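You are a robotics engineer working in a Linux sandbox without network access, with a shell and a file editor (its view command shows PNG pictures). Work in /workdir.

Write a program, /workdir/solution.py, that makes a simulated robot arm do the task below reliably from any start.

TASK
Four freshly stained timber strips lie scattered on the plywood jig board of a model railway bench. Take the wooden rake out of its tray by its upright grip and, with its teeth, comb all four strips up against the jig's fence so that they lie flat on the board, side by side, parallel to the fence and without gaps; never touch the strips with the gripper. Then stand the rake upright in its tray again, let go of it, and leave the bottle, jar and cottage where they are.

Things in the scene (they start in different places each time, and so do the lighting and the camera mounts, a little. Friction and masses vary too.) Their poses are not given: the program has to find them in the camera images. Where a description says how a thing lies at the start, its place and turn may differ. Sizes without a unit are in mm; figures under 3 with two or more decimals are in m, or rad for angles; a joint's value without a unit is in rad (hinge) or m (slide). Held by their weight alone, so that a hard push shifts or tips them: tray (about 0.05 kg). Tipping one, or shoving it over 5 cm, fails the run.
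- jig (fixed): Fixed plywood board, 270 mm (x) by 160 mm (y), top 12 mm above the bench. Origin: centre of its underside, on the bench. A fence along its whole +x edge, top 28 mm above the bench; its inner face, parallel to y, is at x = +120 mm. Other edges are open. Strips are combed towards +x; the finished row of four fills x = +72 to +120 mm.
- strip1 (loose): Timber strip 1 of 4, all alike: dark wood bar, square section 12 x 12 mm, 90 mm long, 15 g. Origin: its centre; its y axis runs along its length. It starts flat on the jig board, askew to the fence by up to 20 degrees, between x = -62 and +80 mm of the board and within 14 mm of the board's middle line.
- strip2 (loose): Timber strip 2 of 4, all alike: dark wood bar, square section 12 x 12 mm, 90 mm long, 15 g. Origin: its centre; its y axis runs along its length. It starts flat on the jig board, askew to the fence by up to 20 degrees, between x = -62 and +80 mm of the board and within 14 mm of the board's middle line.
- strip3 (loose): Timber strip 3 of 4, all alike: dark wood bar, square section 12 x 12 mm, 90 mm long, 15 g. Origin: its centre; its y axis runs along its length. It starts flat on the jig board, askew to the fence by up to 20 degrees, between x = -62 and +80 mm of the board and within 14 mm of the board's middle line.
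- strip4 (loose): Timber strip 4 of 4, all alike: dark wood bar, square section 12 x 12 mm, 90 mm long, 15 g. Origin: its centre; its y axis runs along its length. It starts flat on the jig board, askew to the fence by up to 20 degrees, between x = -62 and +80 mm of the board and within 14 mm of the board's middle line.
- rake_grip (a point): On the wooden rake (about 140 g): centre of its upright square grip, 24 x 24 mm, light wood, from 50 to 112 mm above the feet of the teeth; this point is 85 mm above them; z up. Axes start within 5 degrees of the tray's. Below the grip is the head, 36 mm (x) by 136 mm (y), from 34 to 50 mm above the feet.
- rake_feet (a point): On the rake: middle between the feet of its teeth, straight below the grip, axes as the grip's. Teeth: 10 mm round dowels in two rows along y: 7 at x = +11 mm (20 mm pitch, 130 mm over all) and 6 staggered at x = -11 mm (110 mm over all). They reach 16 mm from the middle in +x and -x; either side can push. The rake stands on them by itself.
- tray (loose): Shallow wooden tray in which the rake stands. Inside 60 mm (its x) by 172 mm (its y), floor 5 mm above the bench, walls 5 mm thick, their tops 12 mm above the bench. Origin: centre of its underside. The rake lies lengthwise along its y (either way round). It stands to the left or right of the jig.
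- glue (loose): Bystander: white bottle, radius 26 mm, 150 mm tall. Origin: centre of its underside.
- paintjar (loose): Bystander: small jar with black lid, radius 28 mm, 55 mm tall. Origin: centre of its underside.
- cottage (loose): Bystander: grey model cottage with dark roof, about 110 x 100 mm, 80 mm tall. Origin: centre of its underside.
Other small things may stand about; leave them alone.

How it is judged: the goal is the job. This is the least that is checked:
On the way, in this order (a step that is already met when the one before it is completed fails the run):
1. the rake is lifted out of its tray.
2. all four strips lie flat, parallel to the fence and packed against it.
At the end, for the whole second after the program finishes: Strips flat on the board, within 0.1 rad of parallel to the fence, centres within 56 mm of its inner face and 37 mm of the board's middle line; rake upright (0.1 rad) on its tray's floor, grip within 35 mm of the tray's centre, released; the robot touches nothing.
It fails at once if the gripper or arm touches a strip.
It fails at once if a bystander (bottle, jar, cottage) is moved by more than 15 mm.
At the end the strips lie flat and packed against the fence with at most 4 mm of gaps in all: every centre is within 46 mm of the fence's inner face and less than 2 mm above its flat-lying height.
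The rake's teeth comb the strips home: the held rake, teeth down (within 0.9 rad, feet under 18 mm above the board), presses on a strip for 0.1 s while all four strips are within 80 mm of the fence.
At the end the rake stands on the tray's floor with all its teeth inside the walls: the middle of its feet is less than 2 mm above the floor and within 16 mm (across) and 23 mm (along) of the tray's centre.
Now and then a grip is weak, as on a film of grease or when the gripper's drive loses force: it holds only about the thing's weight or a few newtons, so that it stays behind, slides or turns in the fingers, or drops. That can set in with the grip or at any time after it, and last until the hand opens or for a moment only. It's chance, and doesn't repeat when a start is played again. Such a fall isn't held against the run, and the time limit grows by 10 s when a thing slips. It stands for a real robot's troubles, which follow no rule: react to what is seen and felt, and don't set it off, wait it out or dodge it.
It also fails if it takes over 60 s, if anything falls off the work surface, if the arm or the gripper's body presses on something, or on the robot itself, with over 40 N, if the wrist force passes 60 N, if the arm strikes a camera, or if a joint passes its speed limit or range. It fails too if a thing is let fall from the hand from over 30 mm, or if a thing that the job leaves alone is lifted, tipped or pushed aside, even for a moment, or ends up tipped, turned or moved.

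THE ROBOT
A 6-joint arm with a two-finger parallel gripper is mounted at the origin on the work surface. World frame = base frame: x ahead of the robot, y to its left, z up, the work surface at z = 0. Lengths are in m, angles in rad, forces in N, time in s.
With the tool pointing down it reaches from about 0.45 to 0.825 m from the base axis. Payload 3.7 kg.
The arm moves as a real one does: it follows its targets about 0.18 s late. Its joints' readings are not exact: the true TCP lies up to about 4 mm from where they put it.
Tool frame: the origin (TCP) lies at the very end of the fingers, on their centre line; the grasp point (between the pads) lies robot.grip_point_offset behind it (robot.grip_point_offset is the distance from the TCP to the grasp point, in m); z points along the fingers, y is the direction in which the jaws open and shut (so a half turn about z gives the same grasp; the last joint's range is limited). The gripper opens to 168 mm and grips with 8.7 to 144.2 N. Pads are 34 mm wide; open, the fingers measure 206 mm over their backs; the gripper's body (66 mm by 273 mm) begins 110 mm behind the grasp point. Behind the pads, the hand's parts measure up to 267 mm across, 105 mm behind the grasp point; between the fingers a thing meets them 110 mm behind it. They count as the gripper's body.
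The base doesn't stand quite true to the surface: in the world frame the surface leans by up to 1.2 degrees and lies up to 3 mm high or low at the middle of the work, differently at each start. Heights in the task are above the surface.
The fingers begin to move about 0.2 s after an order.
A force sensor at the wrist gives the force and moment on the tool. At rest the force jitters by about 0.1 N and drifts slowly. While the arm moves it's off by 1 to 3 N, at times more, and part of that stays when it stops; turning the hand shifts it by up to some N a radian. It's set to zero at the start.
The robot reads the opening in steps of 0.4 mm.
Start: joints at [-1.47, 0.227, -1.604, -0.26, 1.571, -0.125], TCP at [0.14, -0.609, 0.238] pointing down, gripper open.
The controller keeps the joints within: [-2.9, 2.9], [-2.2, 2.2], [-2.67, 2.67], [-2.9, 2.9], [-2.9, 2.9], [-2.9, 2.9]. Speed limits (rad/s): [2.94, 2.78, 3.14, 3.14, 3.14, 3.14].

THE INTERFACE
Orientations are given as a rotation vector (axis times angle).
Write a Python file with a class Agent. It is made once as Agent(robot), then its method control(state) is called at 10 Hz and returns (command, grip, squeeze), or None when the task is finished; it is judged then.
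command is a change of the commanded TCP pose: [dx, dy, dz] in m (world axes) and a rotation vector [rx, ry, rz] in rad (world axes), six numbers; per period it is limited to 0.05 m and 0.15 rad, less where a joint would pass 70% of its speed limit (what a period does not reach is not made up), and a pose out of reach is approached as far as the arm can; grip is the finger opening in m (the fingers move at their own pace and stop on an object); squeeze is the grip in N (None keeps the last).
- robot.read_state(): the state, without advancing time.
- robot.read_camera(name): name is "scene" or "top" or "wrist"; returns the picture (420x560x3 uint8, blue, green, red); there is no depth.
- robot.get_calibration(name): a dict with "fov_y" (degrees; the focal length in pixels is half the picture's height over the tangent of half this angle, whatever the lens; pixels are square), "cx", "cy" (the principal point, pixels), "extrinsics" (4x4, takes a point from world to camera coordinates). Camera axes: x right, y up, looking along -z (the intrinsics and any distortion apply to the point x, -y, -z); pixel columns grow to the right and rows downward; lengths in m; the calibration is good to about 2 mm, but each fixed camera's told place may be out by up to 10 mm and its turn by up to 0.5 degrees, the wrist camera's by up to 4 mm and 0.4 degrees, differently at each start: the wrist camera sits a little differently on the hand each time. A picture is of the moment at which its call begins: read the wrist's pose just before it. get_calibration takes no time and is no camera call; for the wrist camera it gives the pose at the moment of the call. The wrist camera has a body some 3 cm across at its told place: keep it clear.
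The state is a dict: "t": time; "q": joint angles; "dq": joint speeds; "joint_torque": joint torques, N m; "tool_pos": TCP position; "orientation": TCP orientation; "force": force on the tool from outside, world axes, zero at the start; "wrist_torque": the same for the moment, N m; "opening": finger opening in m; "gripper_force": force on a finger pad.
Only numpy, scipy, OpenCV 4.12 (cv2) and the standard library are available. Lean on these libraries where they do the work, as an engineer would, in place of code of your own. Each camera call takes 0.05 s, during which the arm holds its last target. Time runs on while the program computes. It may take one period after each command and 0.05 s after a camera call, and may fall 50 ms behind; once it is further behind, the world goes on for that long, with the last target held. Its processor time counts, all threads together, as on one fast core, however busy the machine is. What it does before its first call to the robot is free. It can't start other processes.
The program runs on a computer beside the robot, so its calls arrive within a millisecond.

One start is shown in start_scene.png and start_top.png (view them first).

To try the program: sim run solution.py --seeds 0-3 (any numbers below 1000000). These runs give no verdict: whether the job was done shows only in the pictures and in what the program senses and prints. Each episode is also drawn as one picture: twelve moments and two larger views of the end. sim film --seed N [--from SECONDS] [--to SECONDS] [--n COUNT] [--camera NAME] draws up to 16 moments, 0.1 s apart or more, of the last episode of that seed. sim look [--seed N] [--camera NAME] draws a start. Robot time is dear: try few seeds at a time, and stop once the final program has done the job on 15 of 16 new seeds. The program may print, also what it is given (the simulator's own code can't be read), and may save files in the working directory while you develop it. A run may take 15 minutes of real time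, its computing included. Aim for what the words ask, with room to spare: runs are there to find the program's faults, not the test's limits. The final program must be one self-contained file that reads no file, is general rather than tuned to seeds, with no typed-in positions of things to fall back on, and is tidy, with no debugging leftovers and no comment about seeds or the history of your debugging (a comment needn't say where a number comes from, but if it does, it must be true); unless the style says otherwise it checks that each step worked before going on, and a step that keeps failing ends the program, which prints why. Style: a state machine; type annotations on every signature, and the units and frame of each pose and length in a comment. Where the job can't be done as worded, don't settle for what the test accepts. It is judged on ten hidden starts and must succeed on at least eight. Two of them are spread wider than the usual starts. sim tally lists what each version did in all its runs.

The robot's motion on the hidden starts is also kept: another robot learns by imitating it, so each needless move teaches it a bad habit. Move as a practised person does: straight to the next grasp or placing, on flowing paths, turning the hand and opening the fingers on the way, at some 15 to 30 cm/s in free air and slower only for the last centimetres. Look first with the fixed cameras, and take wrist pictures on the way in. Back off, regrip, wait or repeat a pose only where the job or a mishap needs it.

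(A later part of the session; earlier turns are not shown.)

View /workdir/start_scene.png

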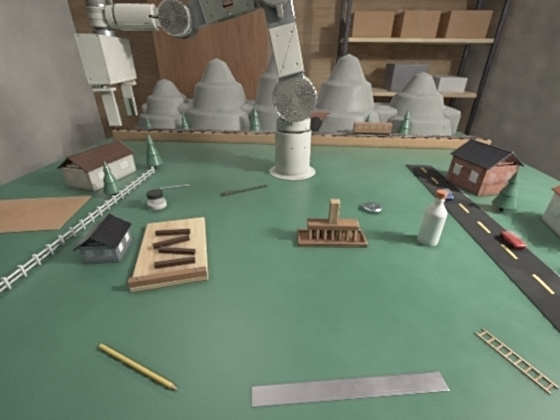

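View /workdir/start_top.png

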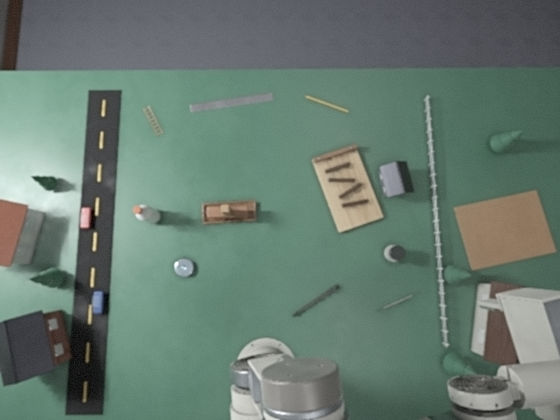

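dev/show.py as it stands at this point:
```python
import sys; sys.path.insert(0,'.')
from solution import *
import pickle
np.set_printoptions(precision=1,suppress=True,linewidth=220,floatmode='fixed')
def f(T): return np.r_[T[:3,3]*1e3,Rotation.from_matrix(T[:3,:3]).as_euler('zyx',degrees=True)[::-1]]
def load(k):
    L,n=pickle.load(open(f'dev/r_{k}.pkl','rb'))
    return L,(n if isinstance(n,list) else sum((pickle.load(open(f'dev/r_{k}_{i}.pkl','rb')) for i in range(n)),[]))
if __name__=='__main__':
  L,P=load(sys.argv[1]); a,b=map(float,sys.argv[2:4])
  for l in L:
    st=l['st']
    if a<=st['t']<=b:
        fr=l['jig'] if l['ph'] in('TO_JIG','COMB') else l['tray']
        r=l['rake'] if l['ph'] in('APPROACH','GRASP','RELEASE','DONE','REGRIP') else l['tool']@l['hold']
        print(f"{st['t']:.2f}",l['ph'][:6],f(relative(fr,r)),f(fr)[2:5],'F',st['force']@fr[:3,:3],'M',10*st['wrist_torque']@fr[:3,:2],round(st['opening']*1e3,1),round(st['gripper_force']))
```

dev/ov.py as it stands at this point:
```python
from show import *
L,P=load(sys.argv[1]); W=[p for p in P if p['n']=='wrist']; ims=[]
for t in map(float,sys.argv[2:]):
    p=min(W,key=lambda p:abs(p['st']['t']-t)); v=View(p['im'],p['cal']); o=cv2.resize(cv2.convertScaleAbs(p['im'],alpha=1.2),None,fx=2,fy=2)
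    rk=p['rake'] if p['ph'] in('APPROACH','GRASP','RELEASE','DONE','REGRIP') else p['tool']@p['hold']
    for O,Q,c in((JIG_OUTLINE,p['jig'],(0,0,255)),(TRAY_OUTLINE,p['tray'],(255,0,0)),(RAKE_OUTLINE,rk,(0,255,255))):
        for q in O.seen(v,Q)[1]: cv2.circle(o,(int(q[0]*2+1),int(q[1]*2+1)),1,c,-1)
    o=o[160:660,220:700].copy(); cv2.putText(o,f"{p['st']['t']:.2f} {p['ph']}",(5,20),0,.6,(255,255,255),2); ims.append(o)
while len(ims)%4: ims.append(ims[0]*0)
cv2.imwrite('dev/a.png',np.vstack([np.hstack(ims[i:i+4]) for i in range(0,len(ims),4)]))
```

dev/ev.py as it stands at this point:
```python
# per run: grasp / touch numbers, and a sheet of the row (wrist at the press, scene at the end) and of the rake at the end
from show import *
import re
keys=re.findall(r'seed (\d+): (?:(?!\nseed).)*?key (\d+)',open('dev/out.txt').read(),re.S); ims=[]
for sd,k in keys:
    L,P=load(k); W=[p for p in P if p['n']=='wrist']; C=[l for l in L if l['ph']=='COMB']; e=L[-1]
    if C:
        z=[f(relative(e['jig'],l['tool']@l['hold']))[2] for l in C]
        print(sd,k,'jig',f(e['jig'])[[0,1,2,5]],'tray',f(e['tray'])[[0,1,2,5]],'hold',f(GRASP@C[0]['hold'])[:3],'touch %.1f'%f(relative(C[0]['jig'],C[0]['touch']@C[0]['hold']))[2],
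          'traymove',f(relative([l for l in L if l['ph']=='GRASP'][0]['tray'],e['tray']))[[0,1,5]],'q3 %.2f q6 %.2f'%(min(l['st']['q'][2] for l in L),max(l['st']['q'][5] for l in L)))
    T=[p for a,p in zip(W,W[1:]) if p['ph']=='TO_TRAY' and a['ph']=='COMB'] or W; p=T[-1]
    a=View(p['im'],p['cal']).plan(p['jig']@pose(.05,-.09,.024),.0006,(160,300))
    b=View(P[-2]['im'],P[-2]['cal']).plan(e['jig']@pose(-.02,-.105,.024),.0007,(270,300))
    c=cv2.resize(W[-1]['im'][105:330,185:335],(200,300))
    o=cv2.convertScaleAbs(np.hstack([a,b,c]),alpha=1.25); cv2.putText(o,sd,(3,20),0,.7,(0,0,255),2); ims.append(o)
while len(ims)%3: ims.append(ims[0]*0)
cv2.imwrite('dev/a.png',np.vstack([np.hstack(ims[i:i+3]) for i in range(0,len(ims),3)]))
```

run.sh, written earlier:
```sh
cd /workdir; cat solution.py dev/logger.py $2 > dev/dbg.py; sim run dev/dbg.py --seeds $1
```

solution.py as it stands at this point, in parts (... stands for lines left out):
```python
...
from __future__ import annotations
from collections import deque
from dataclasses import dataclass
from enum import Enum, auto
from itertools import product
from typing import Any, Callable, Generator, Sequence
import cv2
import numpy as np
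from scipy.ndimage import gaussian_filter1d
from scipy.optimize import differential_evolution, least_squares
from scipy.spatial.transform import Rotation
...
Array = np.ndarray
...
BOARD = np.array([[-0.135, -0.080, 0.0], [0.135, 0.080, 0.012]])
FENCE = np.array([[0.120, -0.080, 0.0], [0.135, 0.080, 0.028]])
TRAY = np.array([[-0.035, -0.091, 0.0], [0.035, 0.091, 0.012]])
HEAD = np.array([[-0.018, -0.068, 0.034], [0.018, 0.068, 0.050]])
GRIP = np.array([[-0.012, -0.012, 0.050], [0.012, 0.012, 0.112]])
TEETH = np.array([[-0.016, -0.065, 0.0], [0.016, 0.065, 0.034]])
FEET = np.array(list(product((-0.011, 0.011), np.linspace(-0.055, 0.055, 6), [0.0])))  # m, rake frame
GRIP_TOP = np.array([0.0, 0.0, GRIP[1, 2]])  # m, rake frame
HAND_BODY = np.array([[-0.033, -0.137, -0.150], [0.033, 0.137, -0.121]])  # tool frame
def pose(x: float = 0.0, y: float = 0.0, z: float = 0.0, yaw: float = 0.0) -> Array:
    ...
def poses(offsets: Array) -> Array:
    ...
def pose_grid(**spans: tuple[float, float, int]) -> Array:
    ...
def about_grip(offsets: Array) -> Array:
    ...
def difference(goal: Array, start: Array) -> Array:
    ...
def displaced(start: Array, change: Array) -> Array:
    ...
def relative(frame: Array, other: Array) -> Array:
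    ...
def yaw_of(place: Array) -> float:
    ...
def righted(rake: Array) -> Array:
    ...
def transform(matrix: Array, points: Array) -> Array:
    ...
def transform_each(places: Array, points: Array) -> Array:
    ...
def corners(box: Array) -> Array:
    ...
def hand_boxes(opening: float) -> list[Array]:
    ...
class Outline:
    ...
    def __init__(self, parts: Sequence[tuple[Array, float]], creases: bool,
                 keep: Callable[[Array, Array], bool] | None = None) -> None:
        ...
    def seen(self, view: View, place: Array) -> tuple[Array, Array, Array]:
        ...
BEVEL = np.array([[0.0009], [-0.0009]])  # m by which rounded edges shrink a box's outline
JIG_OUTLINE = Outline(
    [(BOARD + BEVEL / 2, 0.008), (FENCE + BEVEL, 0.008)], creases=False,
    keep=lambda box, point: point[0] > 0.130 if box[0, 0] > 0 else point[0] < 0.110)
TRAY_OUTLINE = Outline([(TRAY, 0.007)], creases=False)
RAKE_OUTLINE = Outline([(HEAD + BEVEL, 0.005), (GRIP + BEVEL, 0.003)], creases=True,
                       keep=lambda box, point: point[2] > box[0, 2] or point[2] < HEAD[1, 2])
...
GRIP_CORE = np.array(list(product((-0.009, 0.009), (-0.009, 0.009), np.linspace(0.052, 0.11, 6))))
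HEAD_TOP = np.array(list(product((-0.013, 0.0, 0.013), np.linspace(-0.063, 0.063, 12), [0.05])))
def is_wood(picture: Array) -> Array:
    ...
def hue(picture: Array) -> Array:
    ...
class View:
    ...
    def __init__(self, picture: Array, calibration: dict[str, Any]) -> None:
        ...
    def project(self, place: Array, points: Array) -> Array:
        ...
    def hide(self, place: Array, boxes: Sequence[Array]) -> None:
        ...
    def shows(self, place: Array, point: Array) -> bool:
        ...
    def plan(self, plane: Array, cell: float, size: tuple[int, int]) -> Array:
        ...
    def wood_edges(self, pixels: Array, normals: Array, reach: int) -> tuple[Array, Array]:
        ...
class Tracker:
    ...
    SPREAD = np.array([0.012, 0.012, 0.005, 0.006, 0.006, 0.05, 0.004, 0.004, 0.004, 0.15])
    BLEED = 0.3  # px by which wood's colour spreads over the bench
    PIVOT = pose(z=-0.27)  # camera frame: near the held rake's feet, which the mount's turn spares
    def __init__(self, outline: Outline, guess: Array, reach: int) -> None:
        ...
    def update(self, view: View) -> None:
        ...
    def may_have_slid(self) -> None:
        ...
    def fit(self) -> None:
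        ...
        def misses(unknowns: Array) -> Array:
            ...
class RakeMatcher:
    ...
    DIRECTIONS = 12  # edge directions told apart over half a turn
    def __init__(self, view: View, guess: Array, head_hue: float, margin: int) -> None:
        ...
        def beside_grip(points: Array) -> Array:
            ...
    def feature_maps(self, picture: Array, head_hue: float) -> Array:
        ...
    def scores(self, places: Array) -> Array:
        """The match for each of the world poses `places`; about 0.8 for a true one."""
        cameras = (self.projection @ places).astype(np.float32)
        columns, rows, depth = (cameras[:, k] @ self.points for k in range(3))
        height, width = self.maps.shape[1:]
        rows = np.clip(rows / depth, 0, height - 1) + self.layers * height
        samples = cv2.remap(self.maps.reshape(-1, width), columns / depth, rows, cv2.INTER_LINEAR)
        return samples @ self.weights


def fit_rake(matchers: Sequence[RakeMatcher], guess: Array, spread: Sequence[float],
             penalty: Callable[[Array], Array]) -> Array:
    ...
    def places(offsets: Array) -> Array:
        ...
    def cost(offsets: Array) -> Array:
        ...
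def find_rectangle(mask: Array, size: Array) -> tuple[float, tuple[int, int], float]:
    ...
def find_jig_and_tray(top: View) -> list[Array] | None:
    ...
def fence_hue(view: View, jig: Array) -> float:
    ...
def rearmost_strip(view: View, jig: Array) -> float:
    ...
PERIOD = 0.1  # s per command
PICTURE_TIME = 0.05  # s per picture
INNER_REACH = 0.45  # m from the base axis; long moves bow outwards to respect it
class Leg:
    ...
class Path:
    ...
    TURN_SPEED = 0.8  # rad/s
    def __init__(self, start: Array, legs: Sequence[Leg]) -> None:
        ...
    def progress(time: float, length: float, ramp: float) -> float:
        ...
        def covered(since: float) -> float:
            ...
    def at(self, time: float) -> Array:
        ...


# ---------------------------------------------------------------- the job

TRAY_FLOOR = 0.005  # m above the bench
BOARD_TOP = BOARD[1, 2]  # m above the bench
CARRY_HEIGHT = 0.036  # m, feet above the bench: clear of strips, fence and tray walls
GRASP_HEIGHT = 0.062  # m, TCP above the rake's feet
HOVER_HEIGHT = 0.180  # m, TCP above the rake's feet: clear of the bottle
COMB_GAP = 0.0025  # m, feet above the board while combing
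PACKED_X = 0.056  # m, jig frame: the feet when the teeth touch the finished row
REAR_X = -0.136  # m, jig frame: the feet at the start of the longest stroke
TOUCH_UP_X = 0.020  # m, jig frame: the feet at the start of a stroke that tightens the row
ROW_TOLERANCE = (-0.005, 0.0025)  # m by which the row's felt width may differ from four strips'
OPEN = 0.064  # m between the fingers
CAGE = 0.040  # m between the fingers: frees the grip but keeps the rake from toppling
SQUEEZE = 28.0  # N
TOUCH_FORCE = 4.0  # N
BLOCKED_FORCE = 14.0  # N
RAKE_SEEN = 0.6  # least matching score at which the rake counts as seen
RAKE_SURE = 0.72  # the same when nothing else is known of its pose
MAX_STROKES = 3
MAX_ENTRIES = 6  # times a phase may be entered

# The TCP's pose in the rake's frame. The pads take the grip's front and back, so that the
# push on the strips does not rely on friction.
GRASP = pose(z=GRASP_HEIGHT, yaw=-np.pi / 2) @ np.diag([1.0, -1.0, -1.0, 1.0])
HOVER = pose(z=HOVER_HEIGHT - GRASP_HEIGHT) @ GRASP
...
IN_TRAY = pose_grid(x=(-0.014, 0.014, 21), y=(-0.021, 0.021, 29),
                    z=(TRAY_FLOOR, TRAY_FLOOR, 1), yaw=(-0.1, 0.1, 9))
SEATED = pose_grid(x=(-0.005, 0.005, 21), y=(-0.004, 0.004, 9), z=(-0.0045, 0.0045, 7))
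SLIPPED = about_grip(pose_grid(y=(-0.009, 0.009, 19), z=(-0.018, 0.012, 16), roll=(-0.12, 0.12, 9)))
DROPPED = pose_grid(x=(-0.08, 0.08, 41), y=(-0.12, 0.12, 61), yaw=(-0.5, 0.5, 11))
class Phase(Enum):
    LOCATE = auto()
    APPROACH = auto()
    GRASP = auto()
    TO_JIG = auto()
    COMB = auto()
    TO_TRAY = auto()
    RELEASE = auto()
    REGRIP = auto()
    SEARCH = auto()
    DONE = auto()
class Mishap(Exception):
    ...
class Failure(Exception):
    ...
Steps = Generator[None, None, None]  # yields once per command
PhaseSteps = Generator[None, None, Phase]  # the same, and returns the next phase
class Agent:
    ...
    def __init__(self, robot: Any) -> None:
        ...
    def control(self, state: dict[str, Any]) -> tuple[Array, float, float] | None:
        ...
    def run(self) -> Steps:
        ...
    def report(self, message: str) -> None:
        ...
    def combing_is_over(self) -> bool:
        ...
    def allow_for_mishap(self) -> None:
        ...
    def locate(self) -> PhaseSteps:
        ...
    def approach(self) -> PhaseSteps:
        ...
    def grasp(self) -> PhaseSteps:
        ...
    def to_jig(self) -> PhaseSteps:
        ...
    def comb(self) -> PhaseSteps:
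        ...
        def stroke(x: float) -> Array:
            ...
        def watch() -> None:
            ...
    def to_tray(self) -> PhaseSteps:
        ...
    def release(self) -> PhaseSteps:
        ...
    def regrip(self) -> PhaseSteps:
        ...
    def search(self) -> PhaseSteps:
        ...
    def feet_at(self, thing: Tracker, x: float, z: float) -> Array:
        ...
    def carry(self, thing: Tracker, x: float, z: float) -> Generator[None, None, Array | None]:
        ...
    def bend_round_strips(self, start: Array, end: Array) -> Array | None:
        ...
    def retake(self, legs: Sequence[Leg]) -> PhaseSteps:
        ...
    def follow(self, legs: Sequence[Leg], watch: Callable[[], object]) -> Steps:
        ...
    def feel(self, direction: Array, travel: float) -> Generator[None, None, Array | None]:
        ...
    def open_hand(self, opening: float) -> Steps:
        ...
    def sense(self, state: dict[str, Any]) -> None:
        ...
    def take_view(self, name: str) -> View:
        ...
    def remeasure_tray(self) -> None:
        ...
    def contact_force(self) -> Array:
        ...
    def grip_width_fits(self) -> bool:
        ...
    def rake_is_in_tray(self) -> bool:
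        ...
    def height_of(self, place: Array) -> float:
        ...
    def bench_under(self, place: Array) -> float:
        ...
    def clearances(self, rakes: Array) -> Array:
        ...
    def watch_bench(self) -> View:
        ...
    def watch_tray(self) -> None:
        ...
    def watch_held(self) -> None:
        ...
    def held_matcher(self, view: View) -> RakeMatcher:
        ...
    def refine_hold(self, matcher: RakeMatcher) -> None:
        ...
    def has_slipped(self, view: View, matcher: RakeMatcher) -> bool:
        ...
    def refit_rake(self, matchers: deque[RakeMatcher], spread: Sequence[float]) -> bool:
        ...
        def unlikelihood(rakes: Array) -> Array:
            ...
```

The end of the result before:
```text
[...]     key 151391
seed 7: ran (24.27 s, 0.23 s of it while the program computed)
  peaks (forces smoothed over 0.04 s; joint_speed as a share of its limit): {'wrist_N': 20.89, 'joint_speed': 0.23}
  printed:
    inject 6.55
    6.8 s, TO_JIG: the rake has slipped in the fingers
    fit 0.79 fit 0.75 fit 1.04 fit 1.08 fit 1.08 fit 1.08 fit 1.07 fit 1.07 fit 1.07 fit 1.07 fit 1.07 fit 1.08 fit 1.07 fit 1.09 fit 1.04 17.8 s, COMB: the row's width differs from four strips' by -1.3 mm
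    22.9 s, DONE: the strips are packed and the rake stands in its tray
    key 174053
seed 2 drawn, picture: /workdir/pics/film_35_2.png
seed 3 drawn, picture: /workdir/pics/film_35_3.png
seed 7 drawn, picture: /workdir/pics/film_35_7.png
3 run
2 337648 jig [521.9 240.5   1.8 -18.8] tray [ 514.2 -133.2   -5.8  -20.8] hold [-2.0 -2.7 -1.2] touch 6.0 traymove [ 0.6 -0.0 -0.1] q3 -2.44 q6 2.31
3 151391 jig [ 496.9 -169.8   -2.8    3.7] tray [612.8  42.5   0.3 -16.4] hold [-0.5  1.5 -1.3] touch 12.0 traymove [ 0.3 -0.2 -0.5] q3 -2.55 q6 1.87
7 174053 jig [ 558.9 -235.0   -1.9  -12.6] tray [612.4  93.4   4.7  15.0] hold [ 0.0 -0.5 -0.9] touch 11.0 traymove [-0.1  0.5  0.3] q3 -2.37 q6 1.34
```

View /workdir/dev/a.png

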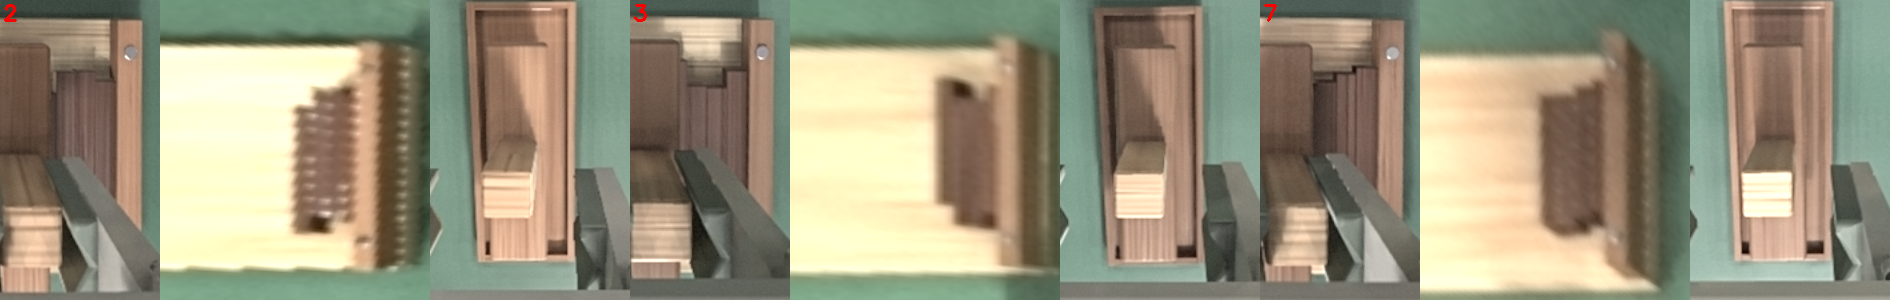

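```bash
cd /workdir; python3 dev/show.py 151391 4.7 6.1 | cut -c1-135; python3 dev/ov.py 151391 4.85 5.2 5.35 5.7; cp dev/a.png dev/b.png
sed -i 's/GRASP_HEIGHT = 0.062/GRASP_HEIGHT = 0.064/; s/RAKE_SURE = 0.72/RAKE_SURE = 0.78/; s/about 0.8 for a true one/a true one scores 0.7 or more/' solution.py
sh dev/run.sh 10-18; python3 dev/ev.py
```

View /workdir/dev/a.png

View /workdir/dev/b.png

```text
4.75 GRASP [ 0.0 -1.5  5.0 -0.0  0.0 -4.3] [ 0.3 -0.4  0.0] F [-0.9 -0.6  0.3] M [-0.6  1.9] 23.9 11
4.85 TO_JIG [129.0 202.7   6.5  -0.4   0.1 -23.7] [-1.3 -0.0 -0.1] F [-1.1 -0.2  2.4] M [-0.2  2.6] 23.9 28
5.05 TO_JIG [129.0 202.7   6.4  -0.4   0.1 -23.7] [-1.3 -0.0 -0.1] F [ 0.0 -0.2  0.2] M [-0.1 -1.3] 23.9 9
5.20 TO_JIG [127.2 202.9   7.4  -0.4   0.4 -23.7] [-1.3 -0.0 -0.1] F [-0.1 -0.5 -3.0] M [-0.1 -0.7] 23.9 9
5.35 REGRIP [-2.1 -2.9  5.9 -0.1  0.3 -4.3] [ 0.3 -0.4  0.0] F [ 2.0  0.5 -1.6] M [ 0.9 -1.9] 23.9 28
5.50 REGRIP [-2.1 -2.9  5.9 -0.1  0.3 -4.3] [ 0.3 -0.4  0.0] F [-0.0 -0.9 -0.9] M [-0.0  0.4] 23.9 28
5.60 REGRIP [-2.1 -2.9  5.9 -0.1  0.3 -4.3] [ 0.3 -0.4  0.0] F [ 0.5 -0.4 -0.7] M [0.1 0.2] 23.9 28
5.70 REGRIP [ 1.3 -3.6 13.9 -1.4 -1.2 -9.9] [ 0.3 -0.4  0.0] F [ 0.0  0.0 -1.8] M [0.1 0.4] 23.9 28
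5.95 REGRIP [ 1.3 -3.6 13.9 -1.4 -1.2 -9.9] [ 0.3 -0.4  0.0] F [ 0.6 -0.3 -2.0] M [0.2 0.1] 23.9 28
6.05 REGRIP [ 1.3 -3.6 13.9 -1.4 -1.2 -9.9] [ 0.3 -0.4  0.0] F [ 0.0 -0.2 -1.8] M [0.3 0.2] 23.9 28
seed 10: ran (14.35 s)
  peaks (forces smoothed over 0.04 s; joint_speed as a share of its limit): {'wrist_N': 10.42, 'joint_speed': 0.33}
  printed:
    9.6 s, COMB: the row's width differs from four strips' by -1.8 mm
    12.9 s, DONE: the strips are packed and the rake stands in its tray
    key 399179
seed 11: ran (39.14 s, 0.39 s of it while the program computed)
  peaks (forces smoothed over 0.04 s; joint_speed as a share of its limit): {'wrist_N': 21.14, 'joint_speed': 0.28}
  printed:
    9.9 s, TO_JIG: the rake's feet did not meet the board firmly
    fit 0.83 fit 0.96 fit 0.95 fit 0.94 fit 0.94 fit 0.97 fit 0.98 17.6 s, COMB: the row's width differs from four strips' by -0.9 mm
    18.6 s, TO_TRAY: the rake has slipped in the fingers
    fit 0.83 fit 0.91 fit 0.98 fit 0.98 fit 0.98 fit 0.88 fit 0.70 22.7 s, TO_JIG: the rake has slipped in the fingers
    fit 0.91 fit 1.05 fit 1.05 fit 1.05 fit 1.04 fit 1.04 fit 0.99 33.4 s, COMB: the row's width differs from four strips' by +0.5 mm
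    37.7 s, DONE: the strips are packed and the rake stands in its tray
    key 13793
seed 12: ran (17.05 s)
  peaks (forces smoothed over 0.04 s; joint_speed as a share of its limit): {'wrist_N': 11.42, 'joint_speed': 0.29}
  printed:
    11.3 s, COMB: the row's width differs from four strips' by -0.9 mm
    15.7 s, DONE: the strips are packed and the rake stands in its tray
    key 217420
seed 13: ran (16.75 s)
  peaks (forces smoothed over 0.04 s; joint_speed as a share of its limit): {'wrist_N': 10.21, 'joint_speed': 0.3}
  printed:
    11.3 s, COMB: the row's width differs from four strips' by -0.3 mm
    15.3 s, DONE: the strips are packed and the rake stands in its tray
    key 22266
seed 14: ran (18.62 s, 0.07 s of it while the program computed)
  peaks (forces smoothed over 0.04 s; joint_speed as a share of its limit): {'wrist_N': 15.2, 'joint_speed': 0.23}
  printed:
    12.3 s, COMB: the row's width differs from four strips' by +0.1 mm
    17.2 s, DONE: the strips are packed and the rake stands in its tray
    key 316978
seed 15: ran (18.65 s)
  peaks (forces smoothed over 0.04 s; joint_speed as a share of its limit): {'wrist_N': 19.03, 'joint_speed': 0.26}
  printed:
    12.3 s, COMB: the row's width differs from four strips' by -2.7 mm
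    17.2 s, DONE: the strips are packed and the rake stands in its tray
    key 77831
seed 16: ran (15.2 s)
  peaks (forces smoothed over 0.04 s; joint_speed as a share of its limit): {'wrist_N': 44.38, 'joint_speed': 0.22}
  printed:
    10.4 s, COMB: the row's width differs from four strips' by -1.7 mm
    13.8 s, DONE: the strips are packed and the rake stands in its tray
    key 5228
seed 17: ran (15.9 s)
  peaks (forces smoothed over 0.04 s; joint_speed as a share of its limit): {'wrist_N': 18.43, 'joint_speed': 0.24}
  printed:
    10.1 s, COMB: the row's width differs from four strips' by -0.7 mm
    14.5 s, DONE: the strips are packed and the rake stands in its tray
    key 20996
seed 18: ran (18.07 s, 0.07 s of it while the program computed)
  peaks (forces smoothed over 0.04 s; joint_speed as a share of its limit): {'wrist_N': 15.48, 'joint_speed': 0.25}
  printed:
    12.0 s, COMB: the row's width differs from four strips' by -0.5 mm
    16.7 s, DONE: the strips are packed and the rake stands in its tray
    key 117490
seed 10 drawn, picture: /workdir/pics/film_44_10.png
seed 11 drawn, picture: /workdir/pics/film_44_11.png
seed 12 drawn, picture: /workdir/pics/film_44_12.png
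seed 13 drawn, picture: /workdir/pics/film_44_13.png
seed 14 drawn, picture: /workdir/pics/film_44_14.png
seed 15 drawn, picture: /workdir/pics/film_44_15.png
seed 16 drawn, picture: /workdir/pics/film_44_16.png
seed 17 drawn, picture: /workdir/pics/film_44_17.png
seed 18 drawn, picture: /workdir/pics/film_44_18.png
9 run
10 399179 jig [609.2  44.5  -2.6 -16.1] tray [ 534.1 -168.9   -2.0   15.6] hold [ 2.5  2.8 -1.2] touch 12.2 traymove [-0.5  0.1  0.4] q3 -2.25 q6 1.83
11 13793 jig [443.3 281.0  -6.5 -21.6] tray [ 572.1 -161.9   -1.4  -17.4] hold [-3.0  0.4 -0.2] touch 12.2 traymove [ 1.6 -1.3 -0.7] q3 -2.64 q6 2.61
12 217420 jig [551.9 -85.4   4.1 -14.7] tray [556.8 244.2   1.3 -17.8] hold [ 0.5  2.3 -1.1] touch 11.0 traymove [0.4 0.7 0.0] q3 -2.46 q6 2.18
13 22266 jig [531.0 -21.5   0.5 -11.0] tray [591.7 246.6   0.0 -23.0] hold [-3.0  0.1 -0.5] touch 9.4 traymove [-0.0  0.2 -0.0] q3 -2.48 q6 2.25
14 316978 jig [ 489.0 -256.4    1.3   16.5] tray [610.3 194.0  -1.7   9.9] hold [-1.0  0.3 -0.9] touch 11.4 traymove [ 0.0  0.1 -0.0] q3 -2.53 q6 1.66
15 77831 jig [544.2 296.5   5.2 -21.0] tray [ 519.0 -301.1   -9.7   -7.3] hold [ 3.5  3.5 -0.9] touch -1.4 traymove [ 2.0  0.5 -0.5] q3 -2.43 q6 2.45
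16 5228 jig [ 617.8 -123.8    4.5   -6.9] tray [657.6 127.9   2.2  15.7] hold [-0.5 -0.2 -1.2] touch 19.0 traymove [ 0.4 -0.0 -0.2] q3 -2.20 q6 1.40
17 20996 jig [579.4 180.5   5.6  -6.0] tray [ 450.7 -208.5    0.8    5.2] hold [-0.5 -1.5 -0.6] touch 13.4 traymove [0.0 0.2 0.3] q3 -2.37 q6 1.92
18 117490 jig [ 467.9 -265.8    1.8  -19.0] tray [587.4 109.9   3.2   3.7] hold [-0.5  1.7 -1.3] touch 5.5 traymove [0.3 0.1 0.1] q3 -2.48 q6 1.57
```

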